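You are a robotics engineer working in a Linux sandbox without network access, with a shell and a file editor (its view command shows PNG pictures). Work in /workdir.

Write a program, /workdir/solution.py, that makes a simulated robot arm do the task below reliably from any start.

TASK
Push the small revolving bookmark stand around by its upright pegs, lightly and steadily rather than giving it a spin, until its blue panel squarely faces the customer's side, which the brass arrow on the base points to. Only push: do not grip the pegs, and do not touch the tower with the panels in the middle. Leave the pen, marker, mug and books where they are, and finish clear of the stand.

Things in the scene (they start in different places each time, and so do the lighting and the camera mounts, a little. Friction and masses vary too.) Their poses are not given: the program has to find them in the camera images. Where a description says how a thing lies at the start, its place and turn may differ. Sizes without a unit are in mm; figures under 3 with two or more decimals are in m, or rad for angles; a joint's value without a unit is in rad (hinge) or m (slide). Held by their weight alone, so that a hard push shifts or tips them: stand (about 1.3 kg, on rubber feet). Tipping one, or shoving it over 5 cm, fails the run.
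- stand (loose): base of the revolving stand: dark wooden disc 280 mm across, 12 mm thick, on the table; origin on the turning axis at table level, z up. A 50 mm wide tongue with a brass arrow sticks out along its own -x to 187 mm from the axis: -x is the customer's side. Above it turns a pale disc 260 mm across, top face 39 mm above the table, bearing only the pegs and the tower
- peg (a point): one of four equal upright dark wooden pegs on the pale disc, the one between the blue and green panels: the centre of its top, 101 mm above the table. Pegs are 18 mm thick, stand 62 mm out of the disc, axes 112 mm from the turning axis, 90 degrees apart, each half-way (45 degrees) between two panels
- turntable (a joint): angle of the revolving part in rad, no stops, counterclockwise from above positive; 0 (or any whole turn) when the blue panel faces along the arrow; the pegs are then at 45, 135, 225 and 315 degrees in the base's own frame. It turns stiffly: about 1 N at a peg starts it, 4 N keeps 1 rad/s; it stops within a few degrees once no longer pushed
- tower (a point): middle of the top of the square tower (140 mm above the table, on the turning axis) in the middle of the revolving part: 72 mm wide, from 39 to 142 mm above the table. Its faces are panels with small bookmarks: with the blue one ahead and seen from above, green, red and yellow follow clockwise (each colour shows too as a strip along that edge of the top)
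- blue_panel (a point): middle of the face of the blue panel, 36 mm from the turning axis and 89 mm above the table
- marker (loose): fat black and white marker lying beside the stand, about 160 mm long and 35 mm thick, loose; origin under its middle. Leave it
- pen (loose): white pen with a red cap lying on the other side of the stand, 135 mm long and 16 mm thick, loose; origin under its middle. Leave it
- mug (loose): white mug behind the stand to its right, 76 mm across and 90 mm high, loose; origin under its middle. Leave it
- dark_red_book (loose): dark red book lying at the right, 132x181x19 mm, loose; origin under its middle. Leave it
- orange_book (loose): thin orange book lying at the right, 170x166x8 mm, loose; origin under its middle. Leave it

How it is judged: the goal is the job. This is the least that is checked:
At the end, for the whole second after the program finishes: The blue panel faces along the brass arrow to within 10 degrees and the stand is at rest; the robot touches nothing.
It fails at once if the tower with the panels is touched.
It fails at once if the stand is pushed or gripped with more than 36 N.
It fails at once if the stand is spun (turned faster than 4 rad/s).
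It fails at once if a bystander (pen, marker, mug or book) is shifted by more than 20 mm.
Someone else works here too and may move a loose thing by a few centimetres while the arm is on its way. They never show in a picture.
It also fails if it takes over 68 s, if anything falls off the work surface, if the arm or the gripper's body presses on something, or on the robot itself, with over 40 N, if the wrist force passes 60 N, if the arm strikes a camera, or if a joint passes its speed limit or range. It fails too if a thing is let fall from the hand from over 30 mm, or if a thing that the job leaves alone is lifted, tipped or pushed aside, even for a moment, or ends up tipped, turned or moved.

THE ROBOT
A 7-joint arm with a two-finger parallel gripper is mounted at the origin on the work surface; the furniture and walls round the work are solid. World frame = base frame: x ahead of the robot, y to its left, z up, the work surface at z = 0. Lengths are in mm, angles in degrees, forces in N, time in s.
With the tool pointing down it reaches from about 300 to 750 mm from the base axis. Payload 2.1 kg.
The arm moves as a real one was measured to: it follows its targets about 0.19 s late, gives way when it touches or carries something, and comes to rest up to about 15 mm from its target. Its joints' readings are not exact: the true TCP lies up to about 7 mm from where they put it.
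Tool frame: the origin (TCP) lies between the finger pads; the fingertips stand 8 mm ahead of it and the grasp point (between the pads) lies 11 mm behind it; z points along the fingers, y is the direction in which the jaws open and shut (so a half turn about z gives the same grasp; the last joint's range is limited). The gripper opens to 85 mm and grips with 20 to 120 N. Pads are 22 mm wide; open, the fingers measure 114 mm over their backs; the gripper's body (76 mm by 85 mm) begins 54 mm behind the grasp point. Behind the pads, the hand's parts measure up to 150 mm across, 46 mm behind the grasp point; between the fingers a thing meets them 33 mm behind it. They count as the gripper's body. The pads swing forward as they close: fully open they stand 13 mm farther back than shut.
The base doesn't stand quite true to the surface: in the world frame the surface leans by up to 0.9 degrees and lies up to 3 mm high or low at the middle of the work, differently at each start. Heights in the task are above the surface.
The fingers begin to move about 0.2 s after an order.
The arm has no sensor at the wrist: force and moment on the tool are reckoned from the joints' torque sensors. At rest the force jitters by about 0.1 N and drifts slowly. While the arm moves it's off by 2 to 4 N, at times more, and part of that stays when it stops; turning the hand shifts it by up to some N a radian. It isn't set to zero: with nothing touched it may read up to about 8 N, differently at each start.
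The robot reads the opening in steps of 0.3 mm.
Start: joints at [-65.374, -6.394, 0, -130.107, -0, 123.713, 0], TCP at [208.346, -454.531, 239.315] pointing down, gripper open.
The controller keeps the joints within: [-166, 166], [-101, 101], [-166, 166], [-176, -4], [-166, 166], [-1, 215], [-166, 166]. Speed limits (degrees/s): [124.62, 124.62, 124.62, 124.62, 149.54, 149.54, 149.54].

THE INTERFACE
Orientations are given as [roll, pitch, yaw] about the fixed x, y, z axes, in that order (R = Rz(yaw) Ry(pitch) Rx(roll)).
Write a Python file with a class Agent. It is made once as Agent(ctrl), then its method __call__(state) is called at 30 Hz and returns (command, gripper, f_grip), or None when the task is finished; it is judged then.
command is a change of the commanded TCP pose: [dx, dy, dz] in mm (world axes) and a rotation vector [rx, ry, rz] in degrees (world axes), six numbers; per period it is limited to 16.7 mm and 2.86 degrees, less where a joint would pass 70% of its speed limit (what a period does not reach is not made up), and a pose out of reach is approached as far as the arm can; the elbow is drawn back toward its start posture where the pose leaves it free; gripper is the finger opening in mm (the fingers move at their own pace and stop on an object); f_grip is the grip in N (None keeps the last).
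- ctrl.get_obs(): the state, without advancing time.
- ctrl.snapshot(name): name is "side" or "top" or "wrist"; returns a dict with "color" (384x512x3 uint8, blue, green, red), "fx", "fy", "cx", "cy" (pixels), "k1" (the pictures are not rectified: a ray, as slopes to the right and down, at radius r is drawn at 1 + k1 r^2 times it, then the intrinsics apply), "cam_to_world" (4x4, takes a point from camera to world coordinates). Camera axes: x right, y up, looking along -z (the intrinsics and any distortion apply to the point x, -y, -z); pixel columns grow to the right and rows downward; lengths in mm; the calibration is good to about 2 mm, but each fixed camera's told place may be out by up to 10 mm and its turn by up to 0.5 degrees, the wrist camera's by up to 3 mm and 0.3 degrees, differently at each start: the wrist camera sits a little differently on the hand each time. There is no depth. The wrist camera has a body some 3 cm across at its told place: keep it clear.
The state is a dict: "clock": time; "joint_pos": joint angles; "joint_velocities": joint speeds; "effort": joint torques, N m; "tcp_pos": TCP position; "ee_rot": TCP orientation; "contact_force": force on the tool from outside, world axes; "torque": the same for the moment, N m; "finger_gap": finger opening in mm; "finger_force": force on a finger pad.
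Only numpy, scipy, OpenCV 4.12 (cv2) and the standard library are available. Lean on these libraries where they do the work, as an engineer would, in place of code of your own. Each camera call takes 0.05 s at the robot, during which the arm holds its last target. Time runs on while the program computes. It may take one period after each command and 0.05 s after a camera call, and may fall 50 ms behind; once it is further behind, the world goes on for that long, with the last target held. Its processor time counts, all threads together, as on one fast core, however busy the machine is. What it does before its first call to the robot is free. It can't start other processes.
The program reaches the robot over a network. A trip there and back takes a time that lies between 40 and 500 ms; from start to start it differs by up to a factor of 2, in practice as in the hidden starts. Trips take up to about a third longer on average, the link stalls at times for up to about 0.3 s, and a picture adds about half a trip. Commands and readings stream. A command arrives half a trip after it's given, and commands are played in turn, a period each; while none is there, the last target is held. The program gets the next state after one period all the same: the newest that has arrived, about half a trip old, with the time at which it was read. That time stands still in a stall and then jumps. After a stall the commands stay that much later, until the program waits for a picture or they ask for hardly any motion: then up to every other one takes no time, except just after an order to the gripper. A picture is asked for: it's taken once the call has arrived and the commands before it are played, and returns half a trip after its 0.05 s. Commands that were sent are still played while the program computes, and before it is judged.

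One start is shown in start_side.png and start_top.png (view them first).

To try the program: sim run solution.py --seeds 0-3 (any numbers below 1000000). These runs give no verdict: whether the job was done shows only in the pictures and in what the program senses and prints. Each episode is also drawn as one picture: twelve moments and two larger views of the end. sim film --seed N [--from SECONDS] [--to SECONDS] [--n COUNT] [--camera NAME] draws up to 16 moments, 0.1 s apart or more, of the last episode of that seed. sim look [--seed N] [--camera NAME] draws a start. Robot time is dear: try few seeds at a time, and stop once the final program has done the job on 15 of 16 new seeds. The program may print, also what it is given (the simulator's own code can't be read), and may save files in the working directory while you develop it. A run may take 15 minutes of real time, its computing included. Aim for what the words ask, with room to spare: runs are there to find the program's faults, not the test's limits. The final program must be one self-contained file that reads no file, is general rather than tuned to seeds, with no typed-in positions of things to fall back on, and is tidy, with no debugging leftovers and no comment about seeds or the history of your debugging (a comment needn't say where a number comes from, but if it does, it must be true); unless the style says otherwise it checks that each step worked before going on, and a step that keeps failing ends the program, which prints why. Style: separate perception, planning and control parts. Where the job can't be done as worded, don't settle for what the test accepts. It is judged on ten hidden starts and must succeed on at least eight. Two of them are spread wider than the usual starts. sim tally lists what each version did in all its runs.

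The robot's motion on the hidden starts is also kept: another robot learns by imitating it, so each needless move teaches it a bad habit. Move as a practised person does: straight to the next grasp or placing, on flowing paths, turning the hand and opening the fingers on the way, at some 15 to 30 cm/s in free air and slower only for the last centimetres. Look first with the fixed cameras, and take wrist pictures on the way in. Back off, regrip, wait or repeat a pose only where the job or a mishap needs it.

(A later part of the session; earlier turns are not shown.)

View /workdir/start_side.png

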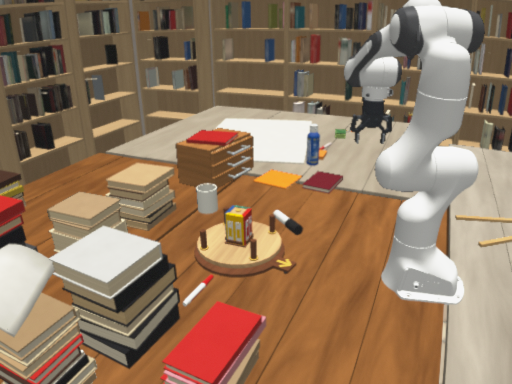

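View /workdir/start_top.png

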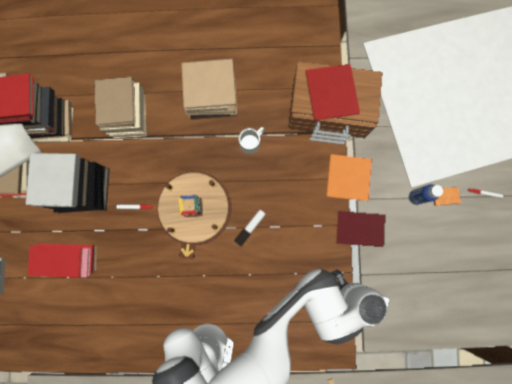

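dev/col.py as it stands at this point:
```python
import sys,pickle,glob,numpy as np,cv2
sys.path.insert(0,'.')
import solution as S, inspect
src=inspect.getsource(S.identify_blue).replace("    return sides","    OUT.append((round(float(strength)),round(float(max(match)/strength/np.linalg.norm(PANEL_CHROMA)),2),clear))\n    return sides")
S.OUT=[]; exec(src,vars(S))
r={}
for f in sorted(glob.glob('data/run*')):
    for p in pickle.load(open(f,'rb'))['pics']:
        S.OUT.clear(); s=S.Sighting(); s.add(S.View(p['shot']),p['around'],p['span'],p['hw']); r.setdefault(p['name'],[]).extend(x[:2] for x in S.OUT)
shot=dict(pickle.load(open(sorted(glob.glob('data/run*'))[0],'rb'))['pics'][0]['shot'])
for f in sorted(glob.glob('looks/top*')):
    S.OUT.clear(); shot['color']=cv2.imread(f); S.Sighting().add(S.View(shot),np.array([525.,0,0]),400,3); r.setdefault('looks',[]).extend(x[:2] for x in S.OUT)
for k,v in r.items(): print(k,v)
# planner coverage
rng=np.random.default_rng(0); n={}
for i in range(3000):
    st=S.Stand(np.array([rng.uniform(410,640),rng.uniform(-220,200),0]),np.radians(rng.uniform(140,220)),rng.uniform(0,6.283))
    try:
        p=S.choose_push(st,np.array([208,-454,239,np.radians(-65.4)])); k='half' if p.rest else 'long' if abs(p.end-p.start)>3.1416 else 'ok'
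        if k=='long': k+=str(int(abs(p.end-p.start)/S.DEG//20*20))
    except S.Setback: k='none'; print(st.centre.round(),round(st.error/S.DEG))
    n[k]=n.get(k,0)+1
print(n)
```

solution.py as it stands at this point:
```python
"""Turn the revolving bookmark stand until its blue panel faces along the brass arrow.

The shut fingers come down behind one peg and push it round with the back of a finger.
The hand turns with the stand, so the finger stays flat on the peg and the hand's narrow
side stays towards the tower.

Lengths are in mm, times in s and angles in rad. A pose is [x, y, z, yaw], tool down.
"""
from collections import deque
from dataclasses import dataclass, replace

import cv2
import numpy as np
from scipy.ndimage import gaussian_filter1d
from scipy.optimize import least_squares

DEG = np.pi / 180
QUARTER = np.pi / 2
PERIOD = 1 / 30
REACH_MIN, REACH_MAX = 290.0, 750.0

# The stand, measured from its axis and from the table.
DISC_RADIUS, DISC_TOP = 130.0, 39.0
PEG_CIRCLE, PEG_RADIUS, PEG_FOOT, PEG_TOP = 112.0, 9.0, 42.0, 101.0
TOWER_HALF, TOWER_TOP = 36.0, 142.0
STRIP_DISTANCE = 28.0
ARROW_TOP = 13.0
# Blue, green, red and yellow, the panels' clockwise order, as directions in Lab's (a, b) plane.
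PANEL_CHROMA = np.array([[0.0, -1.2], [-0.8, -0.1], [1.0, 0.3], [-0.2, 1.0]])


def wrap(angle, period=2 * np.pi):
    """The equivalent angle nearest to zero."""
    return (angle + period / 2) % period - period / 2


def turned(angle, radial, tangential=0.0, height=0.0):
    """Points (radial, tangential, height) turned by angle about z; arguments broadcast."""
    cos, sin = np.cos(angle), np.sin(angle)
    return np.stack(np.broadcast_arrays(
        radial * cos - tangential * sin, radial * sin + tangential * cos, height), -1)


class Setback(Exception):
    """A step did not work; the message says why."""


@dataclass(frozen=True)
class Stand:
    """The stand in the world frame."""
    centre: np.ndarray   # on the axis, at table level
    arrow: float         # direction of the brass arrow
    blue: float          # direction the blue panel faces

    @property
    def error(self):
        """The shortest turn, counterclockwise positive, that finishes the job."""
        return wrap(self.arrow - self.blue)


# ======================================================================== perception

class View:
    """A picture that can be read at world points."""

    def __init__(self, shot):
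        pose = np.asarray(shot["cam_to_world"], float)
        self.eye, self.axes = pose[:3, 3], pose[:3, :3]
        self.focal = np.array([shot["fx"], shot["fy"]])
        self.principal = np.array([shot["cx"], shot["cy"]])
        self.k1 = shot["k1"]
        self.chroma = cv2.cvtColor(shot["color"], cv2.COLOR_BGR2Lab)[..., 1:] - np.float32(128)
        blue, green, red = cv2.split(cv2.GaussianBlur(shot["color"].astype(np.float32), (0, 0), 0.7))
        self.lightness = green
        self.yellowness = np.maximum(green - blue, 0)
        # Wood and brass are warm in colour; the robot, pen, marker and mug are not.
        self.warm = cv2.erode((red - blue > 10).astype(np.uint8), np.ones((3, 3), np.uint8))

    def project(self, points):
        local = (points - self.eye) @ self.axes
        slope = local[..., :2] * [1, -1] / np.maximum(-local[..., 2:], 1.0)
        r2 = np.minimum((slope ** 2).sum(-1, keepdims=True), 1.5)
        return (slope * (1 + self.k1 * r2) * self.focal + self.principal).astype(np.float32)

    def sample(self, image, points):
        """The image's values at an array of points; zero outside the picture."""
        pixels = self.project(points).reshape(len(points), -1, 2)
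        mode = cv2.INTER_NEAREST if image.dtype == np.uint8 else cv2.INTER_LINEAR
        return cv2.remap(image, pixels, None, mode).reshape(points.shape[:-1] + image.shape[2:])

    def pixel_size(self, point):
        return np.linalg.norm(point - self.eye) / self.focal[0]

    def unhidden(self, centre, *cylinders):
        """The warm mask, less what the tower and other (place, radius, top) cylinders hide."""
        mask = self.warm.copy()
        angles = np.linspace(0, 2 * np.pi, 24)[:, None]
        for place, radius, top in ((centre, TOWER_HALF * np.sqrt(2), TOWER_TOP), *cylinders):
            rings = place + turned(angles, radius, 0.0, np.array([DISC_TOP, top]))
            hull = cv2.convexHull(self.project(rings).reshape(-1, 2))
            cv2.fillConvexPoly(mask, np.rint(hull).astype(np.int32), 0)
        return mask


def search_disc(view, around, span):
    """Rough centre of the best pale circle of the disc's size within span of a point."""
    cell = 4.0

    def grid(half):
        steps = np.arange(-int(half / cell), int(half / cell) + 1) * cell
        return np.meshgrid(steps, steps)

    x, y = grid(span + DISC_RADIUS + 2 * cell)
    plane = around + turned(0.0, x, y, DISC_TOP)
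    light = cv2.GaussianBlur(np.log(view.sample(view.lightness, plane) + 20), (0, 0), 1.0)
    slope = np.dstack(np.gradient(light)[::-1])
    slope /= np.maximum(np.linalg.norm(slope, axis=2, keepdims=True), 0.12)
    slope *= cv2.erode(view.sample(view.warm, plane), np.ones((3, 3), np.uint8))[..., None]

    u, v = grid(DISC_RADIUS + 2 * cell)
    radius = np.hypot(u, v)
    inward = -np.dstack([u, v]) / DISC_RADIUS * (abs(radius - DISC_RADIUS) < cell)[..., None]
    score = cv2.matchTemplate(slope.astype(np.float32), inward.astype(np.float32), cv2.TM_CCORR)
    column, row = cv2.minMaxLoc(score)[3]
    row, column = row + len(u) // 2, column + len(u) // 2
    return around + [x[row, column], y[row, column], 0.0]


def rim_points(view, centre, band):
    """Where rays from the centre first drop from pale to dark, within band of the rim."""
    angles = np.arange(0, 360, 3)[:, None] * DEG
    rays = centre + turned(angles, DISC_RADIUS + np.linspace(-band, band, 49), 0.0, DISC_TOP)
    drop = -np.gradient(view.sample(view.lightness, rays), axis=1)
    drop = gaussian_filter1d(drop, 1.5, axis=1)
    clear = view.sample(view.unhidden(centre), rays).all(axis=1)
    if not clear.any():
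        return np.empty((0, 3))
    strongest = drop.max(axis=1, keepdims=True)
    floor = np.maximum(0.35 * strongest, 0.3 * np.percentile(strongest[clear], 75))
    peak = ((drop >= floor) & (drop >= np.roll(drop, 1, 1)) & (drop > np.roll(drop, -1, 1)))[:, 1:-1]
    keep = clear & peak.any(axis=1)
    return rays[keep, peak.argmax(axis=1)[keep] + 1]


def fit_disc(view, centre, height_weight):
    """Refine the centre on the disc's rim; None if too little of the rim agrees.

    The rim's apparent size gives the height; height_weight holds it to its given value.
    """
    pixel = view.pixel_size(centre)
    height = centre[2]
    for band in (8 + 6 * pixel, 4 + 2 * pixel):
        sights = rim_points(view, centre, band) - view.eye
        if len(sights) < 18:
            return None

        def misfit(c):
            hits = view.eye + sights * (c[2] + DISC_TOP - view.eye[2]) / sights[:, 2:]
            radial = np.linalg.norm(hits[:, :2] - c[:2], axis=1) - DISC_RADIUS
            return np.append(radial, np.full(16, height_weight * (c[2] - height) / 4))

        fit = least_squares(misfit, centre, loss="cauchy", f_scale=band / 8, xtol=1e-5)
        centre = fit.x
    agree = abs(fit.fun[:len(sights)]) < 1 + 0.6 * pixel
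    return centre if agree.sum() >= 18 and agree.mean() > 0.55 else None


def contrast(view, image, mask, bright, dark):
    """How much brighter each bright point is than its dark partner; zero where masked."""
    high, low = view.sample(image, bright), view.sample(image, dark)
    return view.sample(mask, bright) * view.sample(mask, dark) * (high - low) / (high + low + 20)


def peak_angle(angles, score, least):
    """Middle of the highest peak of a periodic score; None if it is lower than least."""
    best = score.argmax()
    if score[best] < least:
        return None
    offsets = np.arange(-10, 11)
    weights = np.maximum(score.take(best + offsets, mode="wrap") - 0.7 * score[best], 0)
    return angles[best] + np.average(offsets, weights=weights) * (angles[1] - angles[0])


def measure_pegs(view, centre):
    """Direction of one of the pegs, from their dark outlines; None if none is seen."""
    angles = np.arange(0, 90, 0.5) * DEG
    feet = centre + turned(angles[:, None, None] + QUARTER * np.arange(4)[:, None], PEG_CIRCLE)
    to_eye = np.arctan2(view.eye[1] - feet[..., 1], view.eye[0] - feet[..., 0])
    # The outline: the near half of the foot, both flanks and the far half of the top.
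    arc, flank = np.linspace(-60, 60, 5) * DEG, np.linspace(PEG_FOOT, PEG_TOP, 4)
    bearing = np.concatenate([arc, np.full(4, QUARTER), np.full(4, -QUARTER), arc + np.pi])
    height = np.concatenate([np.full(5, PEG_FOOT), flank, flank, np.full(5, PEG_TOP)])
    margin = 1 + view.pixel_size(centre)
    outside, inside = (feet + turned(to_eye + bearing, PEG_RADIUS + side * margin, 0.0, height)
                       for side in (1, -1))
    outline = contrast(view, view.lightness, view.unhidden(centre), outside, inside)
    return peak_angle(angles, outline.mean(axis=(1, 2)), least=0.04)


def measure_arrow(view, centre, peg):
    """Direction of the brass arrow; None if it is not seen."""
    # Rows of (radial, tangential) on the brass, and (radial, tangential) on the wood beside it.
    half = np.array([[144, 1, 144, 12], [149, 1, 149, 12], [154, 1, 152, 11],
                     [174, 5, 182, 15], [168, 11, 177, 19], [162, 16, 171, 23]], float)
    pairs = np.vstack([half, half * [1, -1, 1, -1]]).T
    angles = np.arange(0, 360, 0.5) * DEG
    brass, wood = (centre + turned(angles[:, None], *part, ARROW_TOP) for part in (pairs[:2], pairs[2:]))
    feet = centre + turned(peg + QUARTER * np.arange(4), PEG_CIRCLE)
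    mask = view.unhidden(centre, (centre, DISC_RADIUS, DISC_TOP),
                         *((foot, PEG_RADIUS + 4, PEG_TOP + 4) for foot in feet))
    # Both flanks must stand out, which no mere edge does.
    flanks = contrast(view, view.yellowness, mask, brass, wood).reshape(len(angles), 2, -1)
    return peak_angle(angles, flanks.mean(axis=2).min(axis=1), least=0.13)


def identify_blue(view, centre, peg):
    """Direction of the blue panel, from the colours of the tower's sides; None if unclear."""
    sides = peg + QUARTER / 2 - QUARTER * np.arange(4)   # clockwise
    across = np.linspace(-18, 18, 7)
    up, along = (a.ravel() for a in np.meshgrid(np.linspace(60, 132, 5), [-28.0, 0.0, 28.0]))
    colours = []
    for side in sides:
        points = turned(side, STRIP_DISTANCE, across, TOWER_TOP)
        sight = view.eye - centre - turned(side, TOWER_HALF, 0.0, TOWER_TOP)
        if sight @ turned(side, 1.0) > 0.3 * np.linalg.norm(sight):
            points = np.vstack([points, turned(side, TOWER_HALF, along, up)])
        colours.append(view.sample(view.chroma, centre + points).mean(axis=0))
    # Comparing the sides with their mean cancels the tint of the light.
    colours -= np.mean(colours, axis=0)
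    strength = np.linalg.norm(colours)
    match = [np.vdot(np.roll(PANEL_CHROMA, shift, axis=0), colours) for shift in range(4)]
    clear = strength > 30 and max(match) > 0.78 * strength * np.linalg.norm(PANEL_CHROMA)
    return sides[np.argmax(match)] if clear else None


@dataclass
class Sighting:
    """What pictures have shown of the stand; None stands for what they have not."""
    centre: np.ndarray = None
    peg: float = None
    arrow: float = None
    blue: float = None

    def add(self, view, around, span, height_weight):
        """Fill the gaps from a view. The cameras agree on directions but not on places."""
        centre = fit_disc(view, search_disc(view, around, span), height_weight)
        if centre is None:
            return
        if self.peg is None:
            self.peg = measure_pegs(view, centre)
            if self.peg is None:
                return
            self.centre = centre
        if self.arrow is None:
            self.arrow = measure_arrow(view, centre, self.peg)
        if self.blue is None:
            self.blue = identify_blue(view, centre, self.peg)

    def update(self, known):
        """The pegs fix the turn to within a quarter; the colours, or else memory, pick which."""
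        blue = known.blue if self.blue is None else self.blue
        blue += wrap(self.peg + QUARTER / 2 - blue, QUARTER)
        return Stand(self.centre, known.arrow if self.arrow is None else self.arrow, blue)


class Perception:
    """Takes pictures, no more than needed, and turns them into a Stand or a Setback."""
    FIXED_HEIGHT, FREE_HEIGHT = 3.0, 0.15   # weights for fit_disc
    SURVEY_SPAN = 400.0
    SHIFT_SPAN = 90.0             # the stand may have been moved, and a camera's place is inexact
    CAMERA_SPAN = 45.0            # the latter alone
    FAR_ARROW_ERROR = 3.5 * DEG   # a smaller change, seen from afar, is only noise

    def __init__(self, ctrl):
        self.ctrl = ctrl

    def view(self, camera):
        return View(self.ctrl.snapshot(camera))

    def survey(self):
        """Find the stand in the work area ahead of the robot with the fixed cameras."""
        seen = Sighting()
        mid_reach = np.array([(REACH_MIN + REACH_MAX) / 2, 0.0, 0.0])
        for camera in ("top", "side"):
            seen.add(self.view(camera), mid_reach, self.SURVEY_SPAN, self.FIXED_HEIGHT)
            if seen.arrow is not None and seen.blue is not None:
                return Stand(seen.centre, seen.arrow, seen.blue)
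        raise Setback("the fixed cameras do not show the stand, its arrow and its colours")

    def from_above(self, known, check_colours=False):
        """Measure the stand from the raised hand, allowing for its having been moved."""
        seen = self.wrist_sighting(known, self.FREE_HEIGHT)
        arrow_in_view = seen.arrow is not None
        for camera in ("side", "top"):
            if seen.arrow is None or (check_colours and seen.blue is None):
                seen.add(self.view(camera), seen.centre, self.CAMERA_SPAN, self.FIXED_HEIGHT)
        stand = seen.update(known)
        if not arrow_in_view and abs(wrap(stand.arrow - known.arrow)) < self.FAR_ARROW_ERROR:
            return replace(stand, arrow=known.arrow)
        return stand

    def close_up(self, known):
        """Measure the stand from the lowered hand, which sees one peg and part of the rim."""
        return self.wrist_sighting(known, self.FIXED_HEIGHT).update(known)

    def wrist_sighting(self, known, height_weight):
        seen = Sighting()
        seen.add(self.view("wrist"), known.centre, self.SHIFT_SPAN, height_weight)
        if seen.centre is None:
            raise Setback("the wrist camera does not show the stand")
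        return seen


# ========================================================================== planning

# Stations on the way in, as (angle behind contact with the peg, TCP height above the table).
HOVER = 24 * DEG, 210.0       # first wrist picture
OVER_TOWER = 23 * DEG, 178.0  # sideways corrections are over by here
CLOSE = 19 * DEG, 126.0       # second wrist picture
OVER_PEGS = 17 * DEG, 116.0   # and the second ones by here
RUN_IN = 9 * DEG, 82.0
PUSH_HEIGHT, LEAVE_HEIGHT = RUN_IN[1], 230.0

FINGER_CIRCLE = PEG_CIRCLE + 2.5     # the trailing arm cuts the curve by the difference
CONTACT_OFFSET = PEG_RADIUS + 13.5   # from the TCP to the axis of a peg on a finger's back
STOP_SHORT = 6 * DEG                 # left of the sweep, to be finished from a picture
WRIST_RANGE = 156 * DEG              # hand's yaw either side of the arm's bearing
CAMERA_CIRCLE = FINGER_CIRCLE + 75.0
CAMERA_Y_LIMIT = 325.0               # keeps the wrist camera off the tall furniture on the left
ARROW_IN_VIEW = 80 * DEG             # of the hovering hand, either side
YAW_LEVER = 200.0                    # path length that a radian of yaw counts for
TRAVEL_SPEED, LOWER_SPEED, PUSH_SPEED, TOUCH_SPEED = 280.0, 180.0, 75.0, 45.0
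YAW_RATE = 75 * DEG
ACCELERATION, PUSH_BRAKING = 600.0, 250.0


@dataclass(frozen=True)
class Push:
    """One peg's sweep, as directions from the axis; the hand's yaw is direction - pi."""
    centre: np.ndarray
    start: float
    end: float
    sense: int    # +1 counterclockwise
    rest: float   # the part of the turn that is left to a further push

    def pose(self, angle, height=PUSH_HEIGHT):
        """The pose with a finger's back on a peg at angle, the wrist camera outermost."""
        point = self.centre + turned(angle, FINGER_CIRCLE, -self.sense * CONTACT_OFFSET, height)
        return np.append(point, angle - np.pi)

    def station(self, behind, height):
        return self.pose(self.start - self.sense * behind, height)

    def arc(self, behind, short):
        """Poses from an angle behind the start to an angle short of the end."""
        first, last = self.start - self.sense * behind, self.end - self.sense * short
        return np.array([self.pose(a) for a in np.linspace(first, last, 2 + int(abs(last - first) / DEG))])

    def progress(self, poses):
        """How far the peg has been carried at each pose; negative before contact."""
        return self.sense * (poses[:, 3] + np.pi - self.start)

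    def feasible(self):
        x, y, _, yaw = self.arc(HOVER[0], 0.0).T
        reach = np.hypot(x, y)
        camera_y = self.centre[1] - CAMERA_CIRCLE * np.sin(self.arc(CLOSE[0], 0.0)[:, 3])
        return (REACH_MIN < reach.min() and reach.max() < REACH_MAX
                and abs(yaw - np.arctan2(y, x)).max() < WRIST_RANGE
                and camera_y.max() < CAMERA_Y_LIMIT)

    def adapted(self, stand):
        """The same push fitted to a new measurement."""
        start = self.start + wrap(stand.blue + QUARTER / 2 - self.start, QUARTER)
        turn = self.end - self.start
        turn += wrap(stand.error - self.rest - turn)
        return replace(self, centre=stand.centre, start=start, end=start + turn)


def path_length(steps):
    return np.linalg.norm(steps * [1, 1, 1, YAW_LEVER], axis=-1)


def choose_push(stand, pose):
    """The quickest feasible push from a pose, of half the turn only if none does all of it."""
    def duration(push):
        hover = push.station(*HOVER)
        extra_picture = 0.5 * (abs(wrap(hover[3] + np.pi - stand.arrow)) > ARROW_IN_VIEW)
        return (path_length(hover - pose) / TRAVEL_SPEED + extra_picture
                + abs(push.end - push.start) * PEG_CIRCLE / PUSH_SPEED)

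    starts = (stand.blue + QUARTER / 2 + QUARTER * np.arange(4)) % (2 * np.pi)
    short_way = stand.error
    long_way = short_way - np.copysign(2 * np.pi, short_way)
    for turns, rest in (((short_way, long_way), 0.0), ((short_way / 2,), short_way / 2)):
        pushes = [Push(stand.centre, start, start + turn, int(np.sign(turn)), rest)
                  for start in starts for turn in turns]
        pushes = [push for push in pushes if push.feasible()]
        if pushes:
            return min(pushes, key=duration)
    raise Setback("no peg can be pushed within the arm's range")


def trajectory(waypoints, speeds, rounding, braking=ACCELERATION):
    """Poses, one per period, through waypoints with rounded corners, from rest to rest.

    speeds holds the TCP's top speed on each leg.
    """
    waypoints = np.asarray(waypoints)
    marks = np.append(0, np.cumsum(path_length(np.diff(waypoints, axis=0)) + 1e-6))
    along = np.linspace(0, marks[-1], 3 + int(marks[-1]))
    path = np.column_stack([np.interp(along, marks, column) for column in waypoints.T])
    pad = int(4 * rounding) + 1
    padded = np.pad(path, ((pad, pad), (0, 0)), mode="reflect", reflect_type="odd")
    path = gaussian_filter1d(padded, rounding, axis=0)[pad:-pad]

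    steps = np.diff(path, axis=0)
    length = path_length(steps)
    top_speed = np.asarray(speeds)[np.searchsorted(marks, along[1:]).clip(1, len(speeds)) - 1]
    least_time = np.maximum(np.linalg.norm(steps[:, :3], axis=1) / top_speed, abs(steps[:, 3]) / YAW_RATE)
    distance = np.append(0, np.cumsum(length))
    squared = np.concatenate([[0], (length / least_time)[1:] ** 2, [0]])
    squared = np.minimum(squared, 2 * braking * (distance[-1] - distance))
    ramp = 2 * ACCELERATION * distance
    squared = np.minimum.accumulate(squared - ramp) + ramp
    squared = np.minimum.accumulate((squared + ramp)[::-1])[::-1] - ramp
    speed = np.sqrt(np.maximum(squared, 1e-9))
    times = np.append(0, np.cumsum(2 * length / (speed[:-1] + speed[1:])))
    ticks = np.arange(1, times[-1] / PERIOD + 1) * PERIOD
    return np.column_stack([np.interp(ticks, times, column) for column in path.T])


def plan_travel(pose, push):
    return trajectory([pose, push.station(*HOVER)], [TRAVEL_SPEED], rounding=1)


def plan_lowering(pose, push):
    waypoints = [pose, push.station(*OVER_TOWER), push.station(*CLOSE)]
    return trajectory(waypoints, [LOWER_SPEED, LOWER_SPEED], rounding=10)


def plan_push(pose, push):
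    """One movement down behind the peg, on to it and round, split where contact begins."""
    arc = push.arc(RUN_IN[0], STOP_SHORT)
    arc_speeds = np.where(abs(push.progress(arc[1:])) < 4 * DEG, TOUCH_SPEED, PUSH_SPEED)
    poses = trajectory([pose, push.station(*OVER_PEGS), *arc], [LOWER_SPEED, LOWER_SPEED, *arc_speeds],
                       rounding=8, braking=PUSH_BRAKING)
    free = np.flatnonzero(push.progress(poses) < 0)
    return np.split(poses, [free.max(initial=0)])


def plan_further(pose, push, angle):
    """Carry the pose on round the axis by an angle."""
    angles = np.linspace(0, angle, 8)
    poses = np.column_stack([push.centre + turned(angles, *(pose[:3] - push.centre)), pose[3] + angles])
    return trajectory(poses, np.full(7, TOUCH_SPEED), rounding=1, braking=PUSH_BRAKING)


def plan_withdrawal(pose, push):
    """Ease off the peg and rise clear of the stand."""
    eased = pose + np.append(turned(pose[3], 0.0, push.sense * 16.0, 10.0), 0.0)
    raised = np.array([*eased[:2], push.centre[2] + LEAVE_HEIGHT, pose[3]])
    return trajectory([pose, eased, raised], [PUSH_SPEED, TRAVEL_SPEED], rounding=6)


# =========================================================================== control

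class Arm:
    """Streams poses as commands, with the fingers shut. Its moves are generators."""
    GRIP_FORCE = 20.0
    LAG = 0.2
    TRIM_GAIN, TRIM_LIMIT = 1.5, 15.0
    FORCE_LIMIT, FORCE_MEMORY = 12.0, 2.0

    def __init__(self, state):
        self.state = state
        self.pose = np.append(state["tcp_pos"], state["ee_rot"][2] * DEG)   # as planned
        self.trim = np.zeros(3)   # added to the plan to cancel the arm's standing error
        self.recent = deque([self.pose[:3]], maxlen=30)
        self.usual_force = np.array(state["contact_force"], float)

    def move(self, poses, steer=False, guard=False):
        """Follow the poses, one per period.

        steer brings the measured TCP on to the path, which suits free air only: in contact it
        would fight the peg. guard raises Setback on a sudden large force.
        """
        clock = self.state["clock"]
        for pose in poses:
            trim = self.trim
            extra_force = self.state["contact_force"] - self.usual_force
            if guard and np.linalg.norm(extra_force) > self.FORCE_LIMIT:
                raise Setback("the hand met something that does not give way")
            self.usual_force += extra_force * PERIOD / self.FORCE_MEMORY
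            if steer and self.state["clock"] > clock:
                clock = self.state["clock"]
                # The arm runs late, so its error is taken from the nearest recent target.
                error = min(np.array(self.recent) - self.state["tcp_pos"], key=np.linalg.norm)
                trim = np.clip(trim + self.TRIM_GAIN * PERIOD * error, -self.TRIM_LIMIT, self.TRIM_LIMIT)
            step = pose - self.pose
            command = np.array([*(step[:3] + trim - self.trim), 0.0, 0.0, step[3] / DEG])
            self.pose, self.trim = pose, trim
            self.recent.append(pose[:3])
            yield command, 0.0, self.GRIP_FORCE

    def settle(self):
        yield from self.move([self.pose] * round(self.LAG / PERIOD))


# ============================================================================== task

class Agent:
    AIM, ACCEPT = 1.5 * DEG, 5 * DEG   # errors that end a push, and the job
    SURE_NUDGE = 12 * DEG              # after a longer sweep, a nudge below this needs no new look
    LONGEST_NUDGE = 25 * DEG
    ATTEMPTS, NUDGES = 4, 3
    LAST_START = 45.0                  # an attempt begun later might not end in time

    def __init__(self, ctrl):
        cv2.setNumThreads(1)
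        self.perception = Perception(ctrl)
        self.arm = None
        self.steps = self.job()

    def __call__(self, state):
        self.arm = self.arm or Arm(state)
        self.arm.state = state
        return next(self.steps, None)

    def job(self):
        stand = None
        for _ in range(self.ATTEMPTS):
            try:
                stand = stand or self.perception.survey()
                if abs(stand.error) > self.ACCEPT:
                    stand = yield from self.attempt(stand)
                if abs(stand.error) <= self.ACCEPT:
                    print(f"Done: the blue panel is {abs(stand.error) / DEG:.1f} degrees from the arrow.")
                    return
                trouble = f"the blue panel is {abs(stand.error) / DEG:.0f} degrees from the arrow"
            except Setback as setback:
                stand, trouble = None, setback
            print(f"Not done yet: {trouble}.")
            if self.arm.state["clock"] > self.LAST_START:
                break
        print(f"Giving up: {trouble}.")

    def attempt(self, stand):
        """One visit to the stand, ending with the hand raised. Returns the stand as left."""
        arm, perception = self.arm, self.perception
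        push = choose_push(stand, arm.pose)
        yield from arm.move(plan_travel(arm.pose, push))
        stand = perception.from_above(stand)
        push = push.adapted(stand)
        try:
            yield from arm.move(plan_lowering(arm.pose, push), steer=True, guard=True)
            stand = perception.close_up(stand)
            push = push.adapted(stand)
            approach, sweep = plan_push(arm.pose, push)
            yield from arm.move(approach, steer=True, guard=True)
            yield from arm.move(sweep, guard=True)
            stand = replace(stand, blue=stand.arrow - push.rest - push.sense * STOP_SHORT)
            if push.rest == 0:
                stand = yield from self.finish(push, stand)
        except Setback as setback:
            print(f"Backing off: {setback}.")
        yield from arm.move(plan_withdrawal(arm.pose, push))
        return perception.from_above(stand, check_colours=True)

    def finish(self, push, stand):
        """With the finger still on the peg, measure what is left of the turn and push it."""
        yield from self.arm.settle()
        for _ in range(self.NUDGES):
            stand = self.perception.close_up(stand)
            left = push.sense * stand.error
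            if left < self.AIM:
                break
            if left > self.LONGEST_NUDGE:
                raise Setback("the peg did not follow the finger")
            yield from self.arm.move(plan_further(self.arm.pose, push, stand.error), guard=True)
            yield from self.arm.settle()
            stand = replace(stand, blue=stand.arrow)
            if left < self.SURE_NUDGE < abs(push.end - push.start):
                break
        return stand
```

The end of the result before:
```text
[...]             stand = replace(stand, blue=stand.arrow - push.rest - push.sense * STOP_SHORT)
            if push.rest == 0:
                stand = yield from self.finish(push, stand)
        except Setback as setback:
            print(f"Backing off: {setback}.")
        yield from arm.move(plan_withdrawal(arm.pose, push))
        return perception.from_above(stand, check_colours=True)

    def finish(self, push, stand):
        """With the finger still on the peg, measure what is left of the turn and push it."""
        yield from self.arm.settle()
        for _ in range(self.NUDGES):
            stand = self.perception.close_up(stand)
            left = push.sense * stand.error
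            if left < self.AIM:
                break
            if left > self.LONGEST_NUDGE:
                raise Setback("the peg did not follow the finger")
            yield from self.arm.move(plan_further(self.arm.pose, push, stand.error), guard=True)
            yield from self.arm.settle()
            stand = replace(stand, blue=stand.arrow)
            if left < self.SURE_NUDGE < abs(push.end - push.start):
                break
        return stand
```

```bash
cd /workdir; python3 - <<'E'
s=open('solution.py').read()
def rep(a,b):
    global s
    assert s.count(a)==1,(s.count(a),a)
    s=s.replace(a,b)
rep('''        stand = seen.update(known)
        if not arrow_in_view''','''        if check_colours and seen.blue is None:
            raise Setback("no camera shows the colours of the panels")
        stand = seen.update(known)
        if not arrow_in_view''')
rep('''HOVER = 24 * DEG, 210.0       # first wrist picture
OVER_TOWER = 23 * DEG, 178.0  # sideways corrections are over by here
CLOSE = 19 * DEG, 126.0       # second wrist picture
OVER_PEGS = 17 * DEG, 116.0   # and the second ones by here
RUN_IN = 9 * DEG, 82.0
''','''HOVER = 24 * DEG, 210.0        # first wrist picture
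OVER_TOWER = 23 * DEG, 178.0   # its correction is made by here
CLOSE = 19 * DEG, 131.0        # second wrist picture
OVER_PEGS = 17 * DEG, 120.0    # its correction is made by here
RUN_IN = 9 * DEG, 82.0         # level from here on
''')
rep("FINGER_CIRCLE = PEG_CIRCLE + 2.5     # the trailing arm cuts the curve by the difference","FINGER_CIRCLE = PEG_CIRCLE + 1.5     # a little wide, as the lagging arm cuts the curve")
rep("CAMERA_CIRCLE = FINGER_CIRCLE + 75.0\n","CAMERA_CIRCLE = FINGER_CIRCLE + 75.0  # where the wrist camera runs\n")
rep('''            return np.append(radial, np.full(16''','''            # Spread over many small terms, the hold on the height is not taken for an outlier.
            return np.append(radial, np.full(16''')
rep('''    distance = np.append(0, np.cumsum(length))
    squared''','''    distance = np.append(0, np.cumsum(length))
    # Squared speed along the path, cut down to what accelerating and braking allow.
    squared''')
rep('''STRIP_DISTANCE = 28.0
''','''STRIP_DISTANCE = 28.0   # of the colour strips on the tower's top
''')
rep('''    TRIM_GAIN, TRIM_LIMIT = 1.5, 15.0
    FORCE_LIMIT, FORCE_MEMORY = 12.0, 2.0
''','''    TRIM_GAIN, TRIM_LIMIT = 1.5, 15.0       # 1/s, mm
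    FORCE_LIMIT, FORCE_MEMORY = 12.0, 2.0   # N above the usual force, s over which that is taken
''')
rep('''    def settle(self):
''','''    def settle(self):
        """Let the arm catch up with its target."""
''')
# align the planning constants' comments
import re
i=s.index("FINGER_CIRCLE ="); j=s.index("TRAVEL_SPEED, LOWER")
s=s[:i]+"".join(f"{l.split('#')[0].rstrip():<39}#{l.split('#')[1]}\n" for l in s[i:j].splitlines())+s[j:]
open('solution.py','w').write(s)
E
cat > dev/inj.py <<'E'

def _once(name,d,rot):
    f=getattr(Perception,name); n=[0]
    def g(self,*a,**k):
        st=f(self,*a,**k); n[0]+=1
        if n[0]==1:
            print('INJECT',name); st=Stand(st.centre+np.array([*d,0.]),st.arrow+rot*DEG,st.blue+rot*DEG)
        return st
    setattr(Perception,name,g)
E
run(){ (cat solution.py dev/wrap.py dev/inj.py; echo "$2") > dev/inj_$1.py; sim run dev/inj_$1.py --seeds $1; }
run 9 "_once('survey',(-35,-30),12)"; run 10 "_once('from_above',(25,25),-8)"; run 11 "_once('close_up',(-18,22),0)"
```

```text
seed 9: ran (13.57 s, 0.19 s of it while the program computed)
  peaks (forces smoothed over 0.04 s; joint_speed as a share of its limit): {'wrist_N': 4.7, 'joint_speed': 0.32}
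  printed:
    0.00-0.18 top [598.6  55.7  -0.5] peg 23.6 arrow 195.4 blue 68.6 
    INJECT survey
    3.34-3.63 wrist [598.5  49.7  -1. ] peg 24.1 arrow 196.1 blue None 
    4.60-4.85 wrist [597.4  50.1  -1.2] peg 24.1 arrow 194.0 blue None 
    push 114.1 end%90 59.0 turn 124.9
    9.48-9.74 wrist [593.5  54.4  -1. ] peg 54.2 arrow 196.2 blue None peg in tool [ -0.5  21.4 -18.8]
    11.71-11.96 wrist [594.3  50.   -2.1] peg 62.6 arrow 196.0 blue None 
    11.96-12.21 side [594.3  50.   -2.1] peg 62.6 arrow 196.0 blue 197.6 
    Done: the blue panel is 1.6 degrees from the arrow.
    /workdir/data/run_1799218485_384_167.pkl
seed 9 drawn, picture: /workdir/pics/film_16_9.png
1 run
seed 10: ran (14.65 s, 0.3 s of it while the program computed)
  peaks (forces smoothed over 0.04 s; joint_speed as a share of its limit): {'wrist_N': 3.5, 'joint_speed': 0.31}
  printed:
    0.00-0.17 top [ 495.1 -117.5   -0.6] peg 27.6 arrow 159.5 blue 342.6 
    2.86-3.23 wrist [ 500.2 -132.5    1.4] peg 28.3 arrow 160.3 blue None 
    INJECT from_above
    4.09-4.33 wrist [ 499.9 -130.6    1.4] peg 29.2 arrow 160.3 blue None 
    push 119.2 end%90 25.3 turn 176.1
    10.57-10.81 wrist [ 499.2 -122.8    1.3] peg 18.1 arrow None blue None peg in tool [  5.2  24.  -14.1]
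    12.78-13.01 wrist [ 499.5 -126.3   -2.4] peg 24.9 arrow None blue None 
    13.01-13.24 side [ 499.5 -126.3   -2.4] peg 24.9 arrow 160.2 blue 159.9 
    Done: the blue panel is 0.4 degrees from the arrow.
    /workdir/data/run_1799218514_399_188.pkl
seed 10 drawn, picture: /workdir/pics/film_17_10.png
1 run
seed 11: ran (20.03 s, 0.23 s of it while the program computed)
  peaks (forces smoothed over 0.04 s; joint_speed as a share of its limit): {'wrist_N': 3.84, 'joint_speed': 0.61}
  printed:
    0.00-0.21 top [514.6 -95.7  -0.6] peg 21.7 arrow 153.1 blue 246.7 
    2.47-2.77 wrist [534.8 -96.2  -6.4] peg 21.1 arrow 154.1 blue None 
    3.57-3.87 wrist [534.9 -95.1  -6.6] peg 20.6 arrow 154.0 blue None 
    INJECT close_up
    push 200.6 end%90 19.0 turn -91.6
    7.70-8.00 wrist [539.7 -99.   -6.5] peg 73.9 arrow 153.9 blue None peg in tool [ 70.6  48.  -14.6]
    9.17-9.47 wrist [ 538.8 -101.8   -1.4] peg 76.3 arrow 153.2 blue None 
    9.47-9.75 side [ 538.8 -101.8   -1.4] peg 76.3 arrow 153.2 blue 211.3 
    Not done yet: the blue panel is 58 degrees from the arrow.
    11.28-11.57 wrist [537.6 -98.8  -6.4] peg 75.1 arrow 153.5 blue None 
    12.38-12.66 wrist [537.3 -96.4  -6.4] peg 74.5 arrow 153.5 blue None 
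    push 164.5 end%90 18.5 turn -56.0
    15.45-15.76 wrist [537.8 -98.7  -6.1] peg 25.7 arrow 153.6 blue None peg in tool [  0.2 -24.6 -16.3]
    17.73-18.01 wrist [ 538.5 -102.3   -2.8] peg 17.3 arrow 153.2 blue None 
    18.01-18.29 side [ 538.5 -102.3   -2.8] peg 17.3 arrow 153.2 blue None 
    18.29-18.58 top [ 538.5 -102.3   -2.8] peg 17.3 arrow 153.2 blue 152.3 
    Done: the blue panel is 0.9 degrees from the arrow.
    /workdir/data/run_1799218550_360_167.pkl
seed 11 drawn, picture: /workdir/pics/film_18_11.png
1 run
```

```bash
cd /workdir; python3 dev/show.py 384_167:2 360_167:10,11; python3 dev/col.py | grep -E "^side|^top|^wrist" | cut -c1-900
```

View /workdir/a.png

```text
top [(72, 0.99), (87, 0.99), (28, 0.58), (77, 0.99), (83, 1.0), (77, 0.99), (72, 0.99), (75, 1.0), (66, 1.0), (71, 0.99), (75, 0.97), (58, 0.99), (73, 0.99), (76, 0.99), (73, 1.0), (75, 0.99), (79, 0.99), (77, 0.99)]
wrist [(2, 0.43), (0, 0.53), (10, 0.76), (3, 0.45), (0, 0.51), (9, 0.63), (4, 0.42), (0, 0.74), (13, 0.61), (30, 0.75), (0, 0.77), (27, 0.64), (20, 0.66), (0, 0.24), (0, 0.31), (16, 0.69), (3, 0.43), (0, 0.65), (25, 0.65), (4, 0.62), (0, 0.58), (0, 0.27), (9, 0.72), (2, 0.35), (0, 0.59), (0, 0.74), (16, 0.64), (3, 0.56), (1, 0.49), (0, 0.72), (9, 0.71), (8, 0.59), (0, 0.38), (0, 0.61), (8, 0.57), (5, 0.58), (2, 0.55), (10, 0.73), (7, 0.73), (2, 0.67), (0, 0.77), (4, 0.74), (5, 0.55), (1, 0.63), (0, 0.2), (9, 0.51), (5, 0.65), (1, 0.67), (0, 0.8), (11, 0.68), (5, 0.41), (1, 0.63), (0, 0.77), (10, 0.74), (1, 0.37), (1, 0.67), (0, 0.41), (3, 0.55), (3, 0.42), (1, 0.67), (0, 0.74), (8, 0.38), (16, 0.48), (1, 0.62), (0, 0.66), (11, 0.38), (6, 0.52), (2, 0.67), (0, 0.76), (13, 0.72), (4, 0.65), (1, 0.64), (0, nan), (5, 0.42), (10, 0.7), (2, 0.65), (0, 0.32), (21, 0.59)]
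side [(74, 0.97), (37, 0.82), (93, 0.98), (75, 0.92), (90, 0.98), (73, 0.91), (77, 0.97), (96, 0.98), (63, 0.96), (64, 0.96), (95, 0.98), (108, 0.98), (84, 0.98), (63, 0.97), (72, 0.96), (59, 0.97), (94, 0.97), (34, 0.83), (50, 0.95), (58, 0.97)]
<string>:18: RuntimeWarning: invalid value encountered in scalar divide
```

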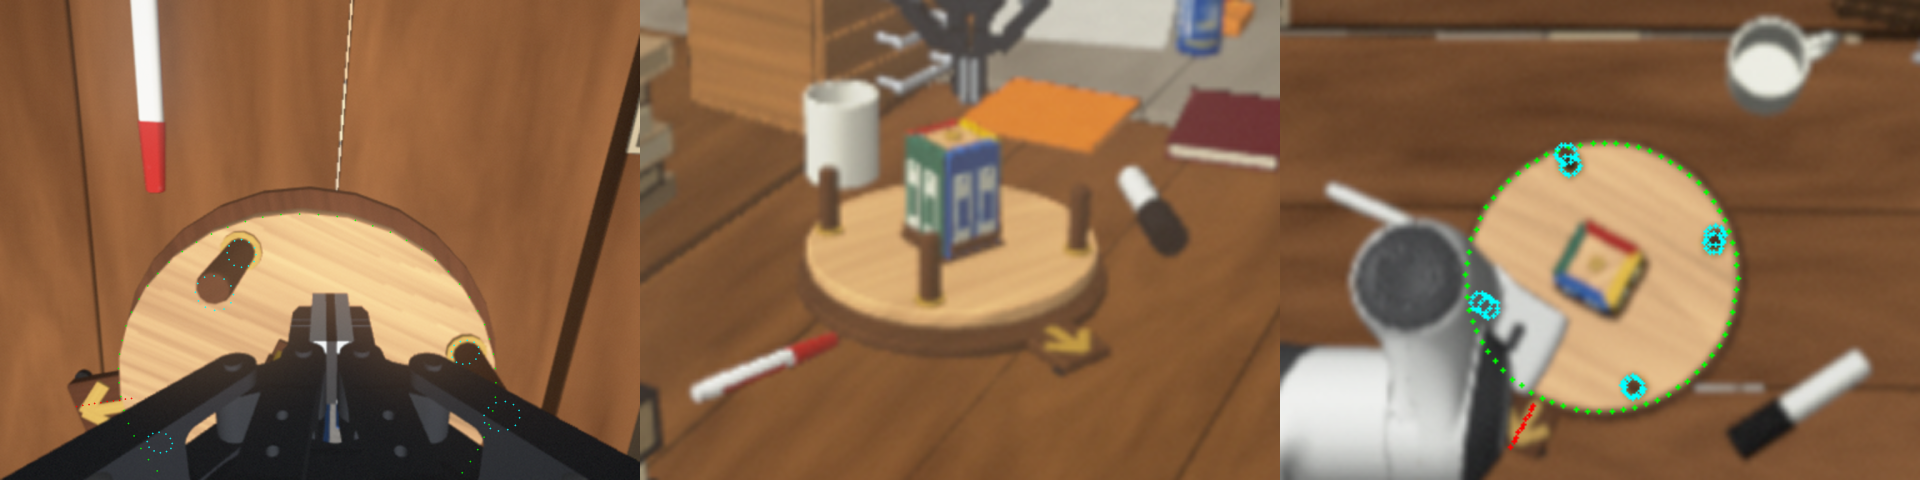

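```bash
cd /workdir; cat > dev/side.py <<'E'
import sys,pickle,glob,numpy as np,cv2
sys.path.insert(0,'.')
import solution as S
np.set_printoptions(precision=1,suppress=True)
ims=[]
for f in sorted(glob.glob('data/run*')):
    for p in pickle.load(open(f,'rb'))['pics']:
        if p['name']!='side': continue
        v=S.View(p['shot']); c0=S.search_disc(v,p['around'],p['span']); c=S.fit_disc(v,c0,3)
        rp=S.rim_points(v,c0 if c is None else c,4+2*v.pixel_size(c0)); r1=S.rim_points(v,c0,8+6*v.pixel_size(c0))
        e=None if c is None else np.mean(abs(np.linalg.norm((rp-c)[:,:2],axis=1)-130)<2.8).round(2)
        print(f[-11:-4],c0-p['around'],None if c is None else c-c0,len(rp),e)
        u=v.project(c0+[0,0,50]); x,y=int(u[0])-56,int(u[1])-36
        im=cv2.resize(p['shot']['color'][y:y+72,x:x+112],None,fx=3.4,fy=3.4,interpolation=cv2.INTER_CUBIC)
        for P,col in((r1,(0,0,255)),(rp,(255,0,0))):
            for q in v.project(P): cv2.circle(im,(int((q[0]-x+.5)*3.4),int((q[1]-y+.5)*3.4)),1,col,-1)
        ims.append(im)
ims=ims[-20:]
while len(ims)%5: ims.append(ims[0]*0)
cv2.imwrite('a.png',np.vstack([np.hstack(ims[i:i+5]) for i in range(0,len(ims),5)]))
E
python3 dev/side.py
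```

View /workdir/a.png

```text
377_196 [ 4. 32.  0.] [ 3.2 -6.6 -0.4] 91 0.54
397_174 [-24.  36.   0.] [  9.3 -14.6  -0.4] 86 0.64
411_169 [-12.  12.   0.] [ 4.5 -6.1 -0.2] 96 0.65
411_169 [-16.  12.   0.] [ 2.9 -2.8 -0.3] 93 0.71
411_169 [-8.  8.  0.] [ 0.8 -2.6 -0.3] 95 0.75
411_169 [-16.  12.   0.] [ 2.8 -3.6 -0.2] 95 0.73
373_186 [-4.  4.  0.] [ 1.5 -4.2  0. ] 94 0.74
411_169 [-12.  12.   0.] [ 4.2 -5.8 -0.2] 96 0.67
377_196 [ 4. 32.  0.] [ 2.4 -4.2 -0.3] 91 0.44
408_167 [-8.  8.  0.] [ 4.4 -1.5 -0.4] 92 0.67
389_183 [-8.  0.  0.] [ 0.1 -2.2  0.2] 77 0.82
389_183 [-8. -4.  0.] [-0.1  0.8  0.1] 78 0.79
368_187 [-8. 16.  0.] [ 0.9 -3.7 -0.7] 98 0.67
369_193 [-12.  12.   0.] [ 3.  -5.6 -0.3] 90 0.7
392_194 [0. 4. 0.] [ 1.5 -2.9  0. ] 85 0.75
381_181 [-12.  24.   0.] [ 1.7 -5.2 -0.4] 90 0.63
377_166 [-12.  -8.   0.] [ 1.5 -0.5 -0.2] 96 0.82
384_167 [-16.  32.   0.] [ 4.6 -1.4 -0.4] 96 0.58
399_188 [-4. 20.  0.] [ 1.7 -4.7 -0.3] 89 0.58
360_167 [ 0. 20.  0.] [-3.   2.7 -0. ] 94 0.55
360_167 [ 0. 24.  0.] None 88 None
```

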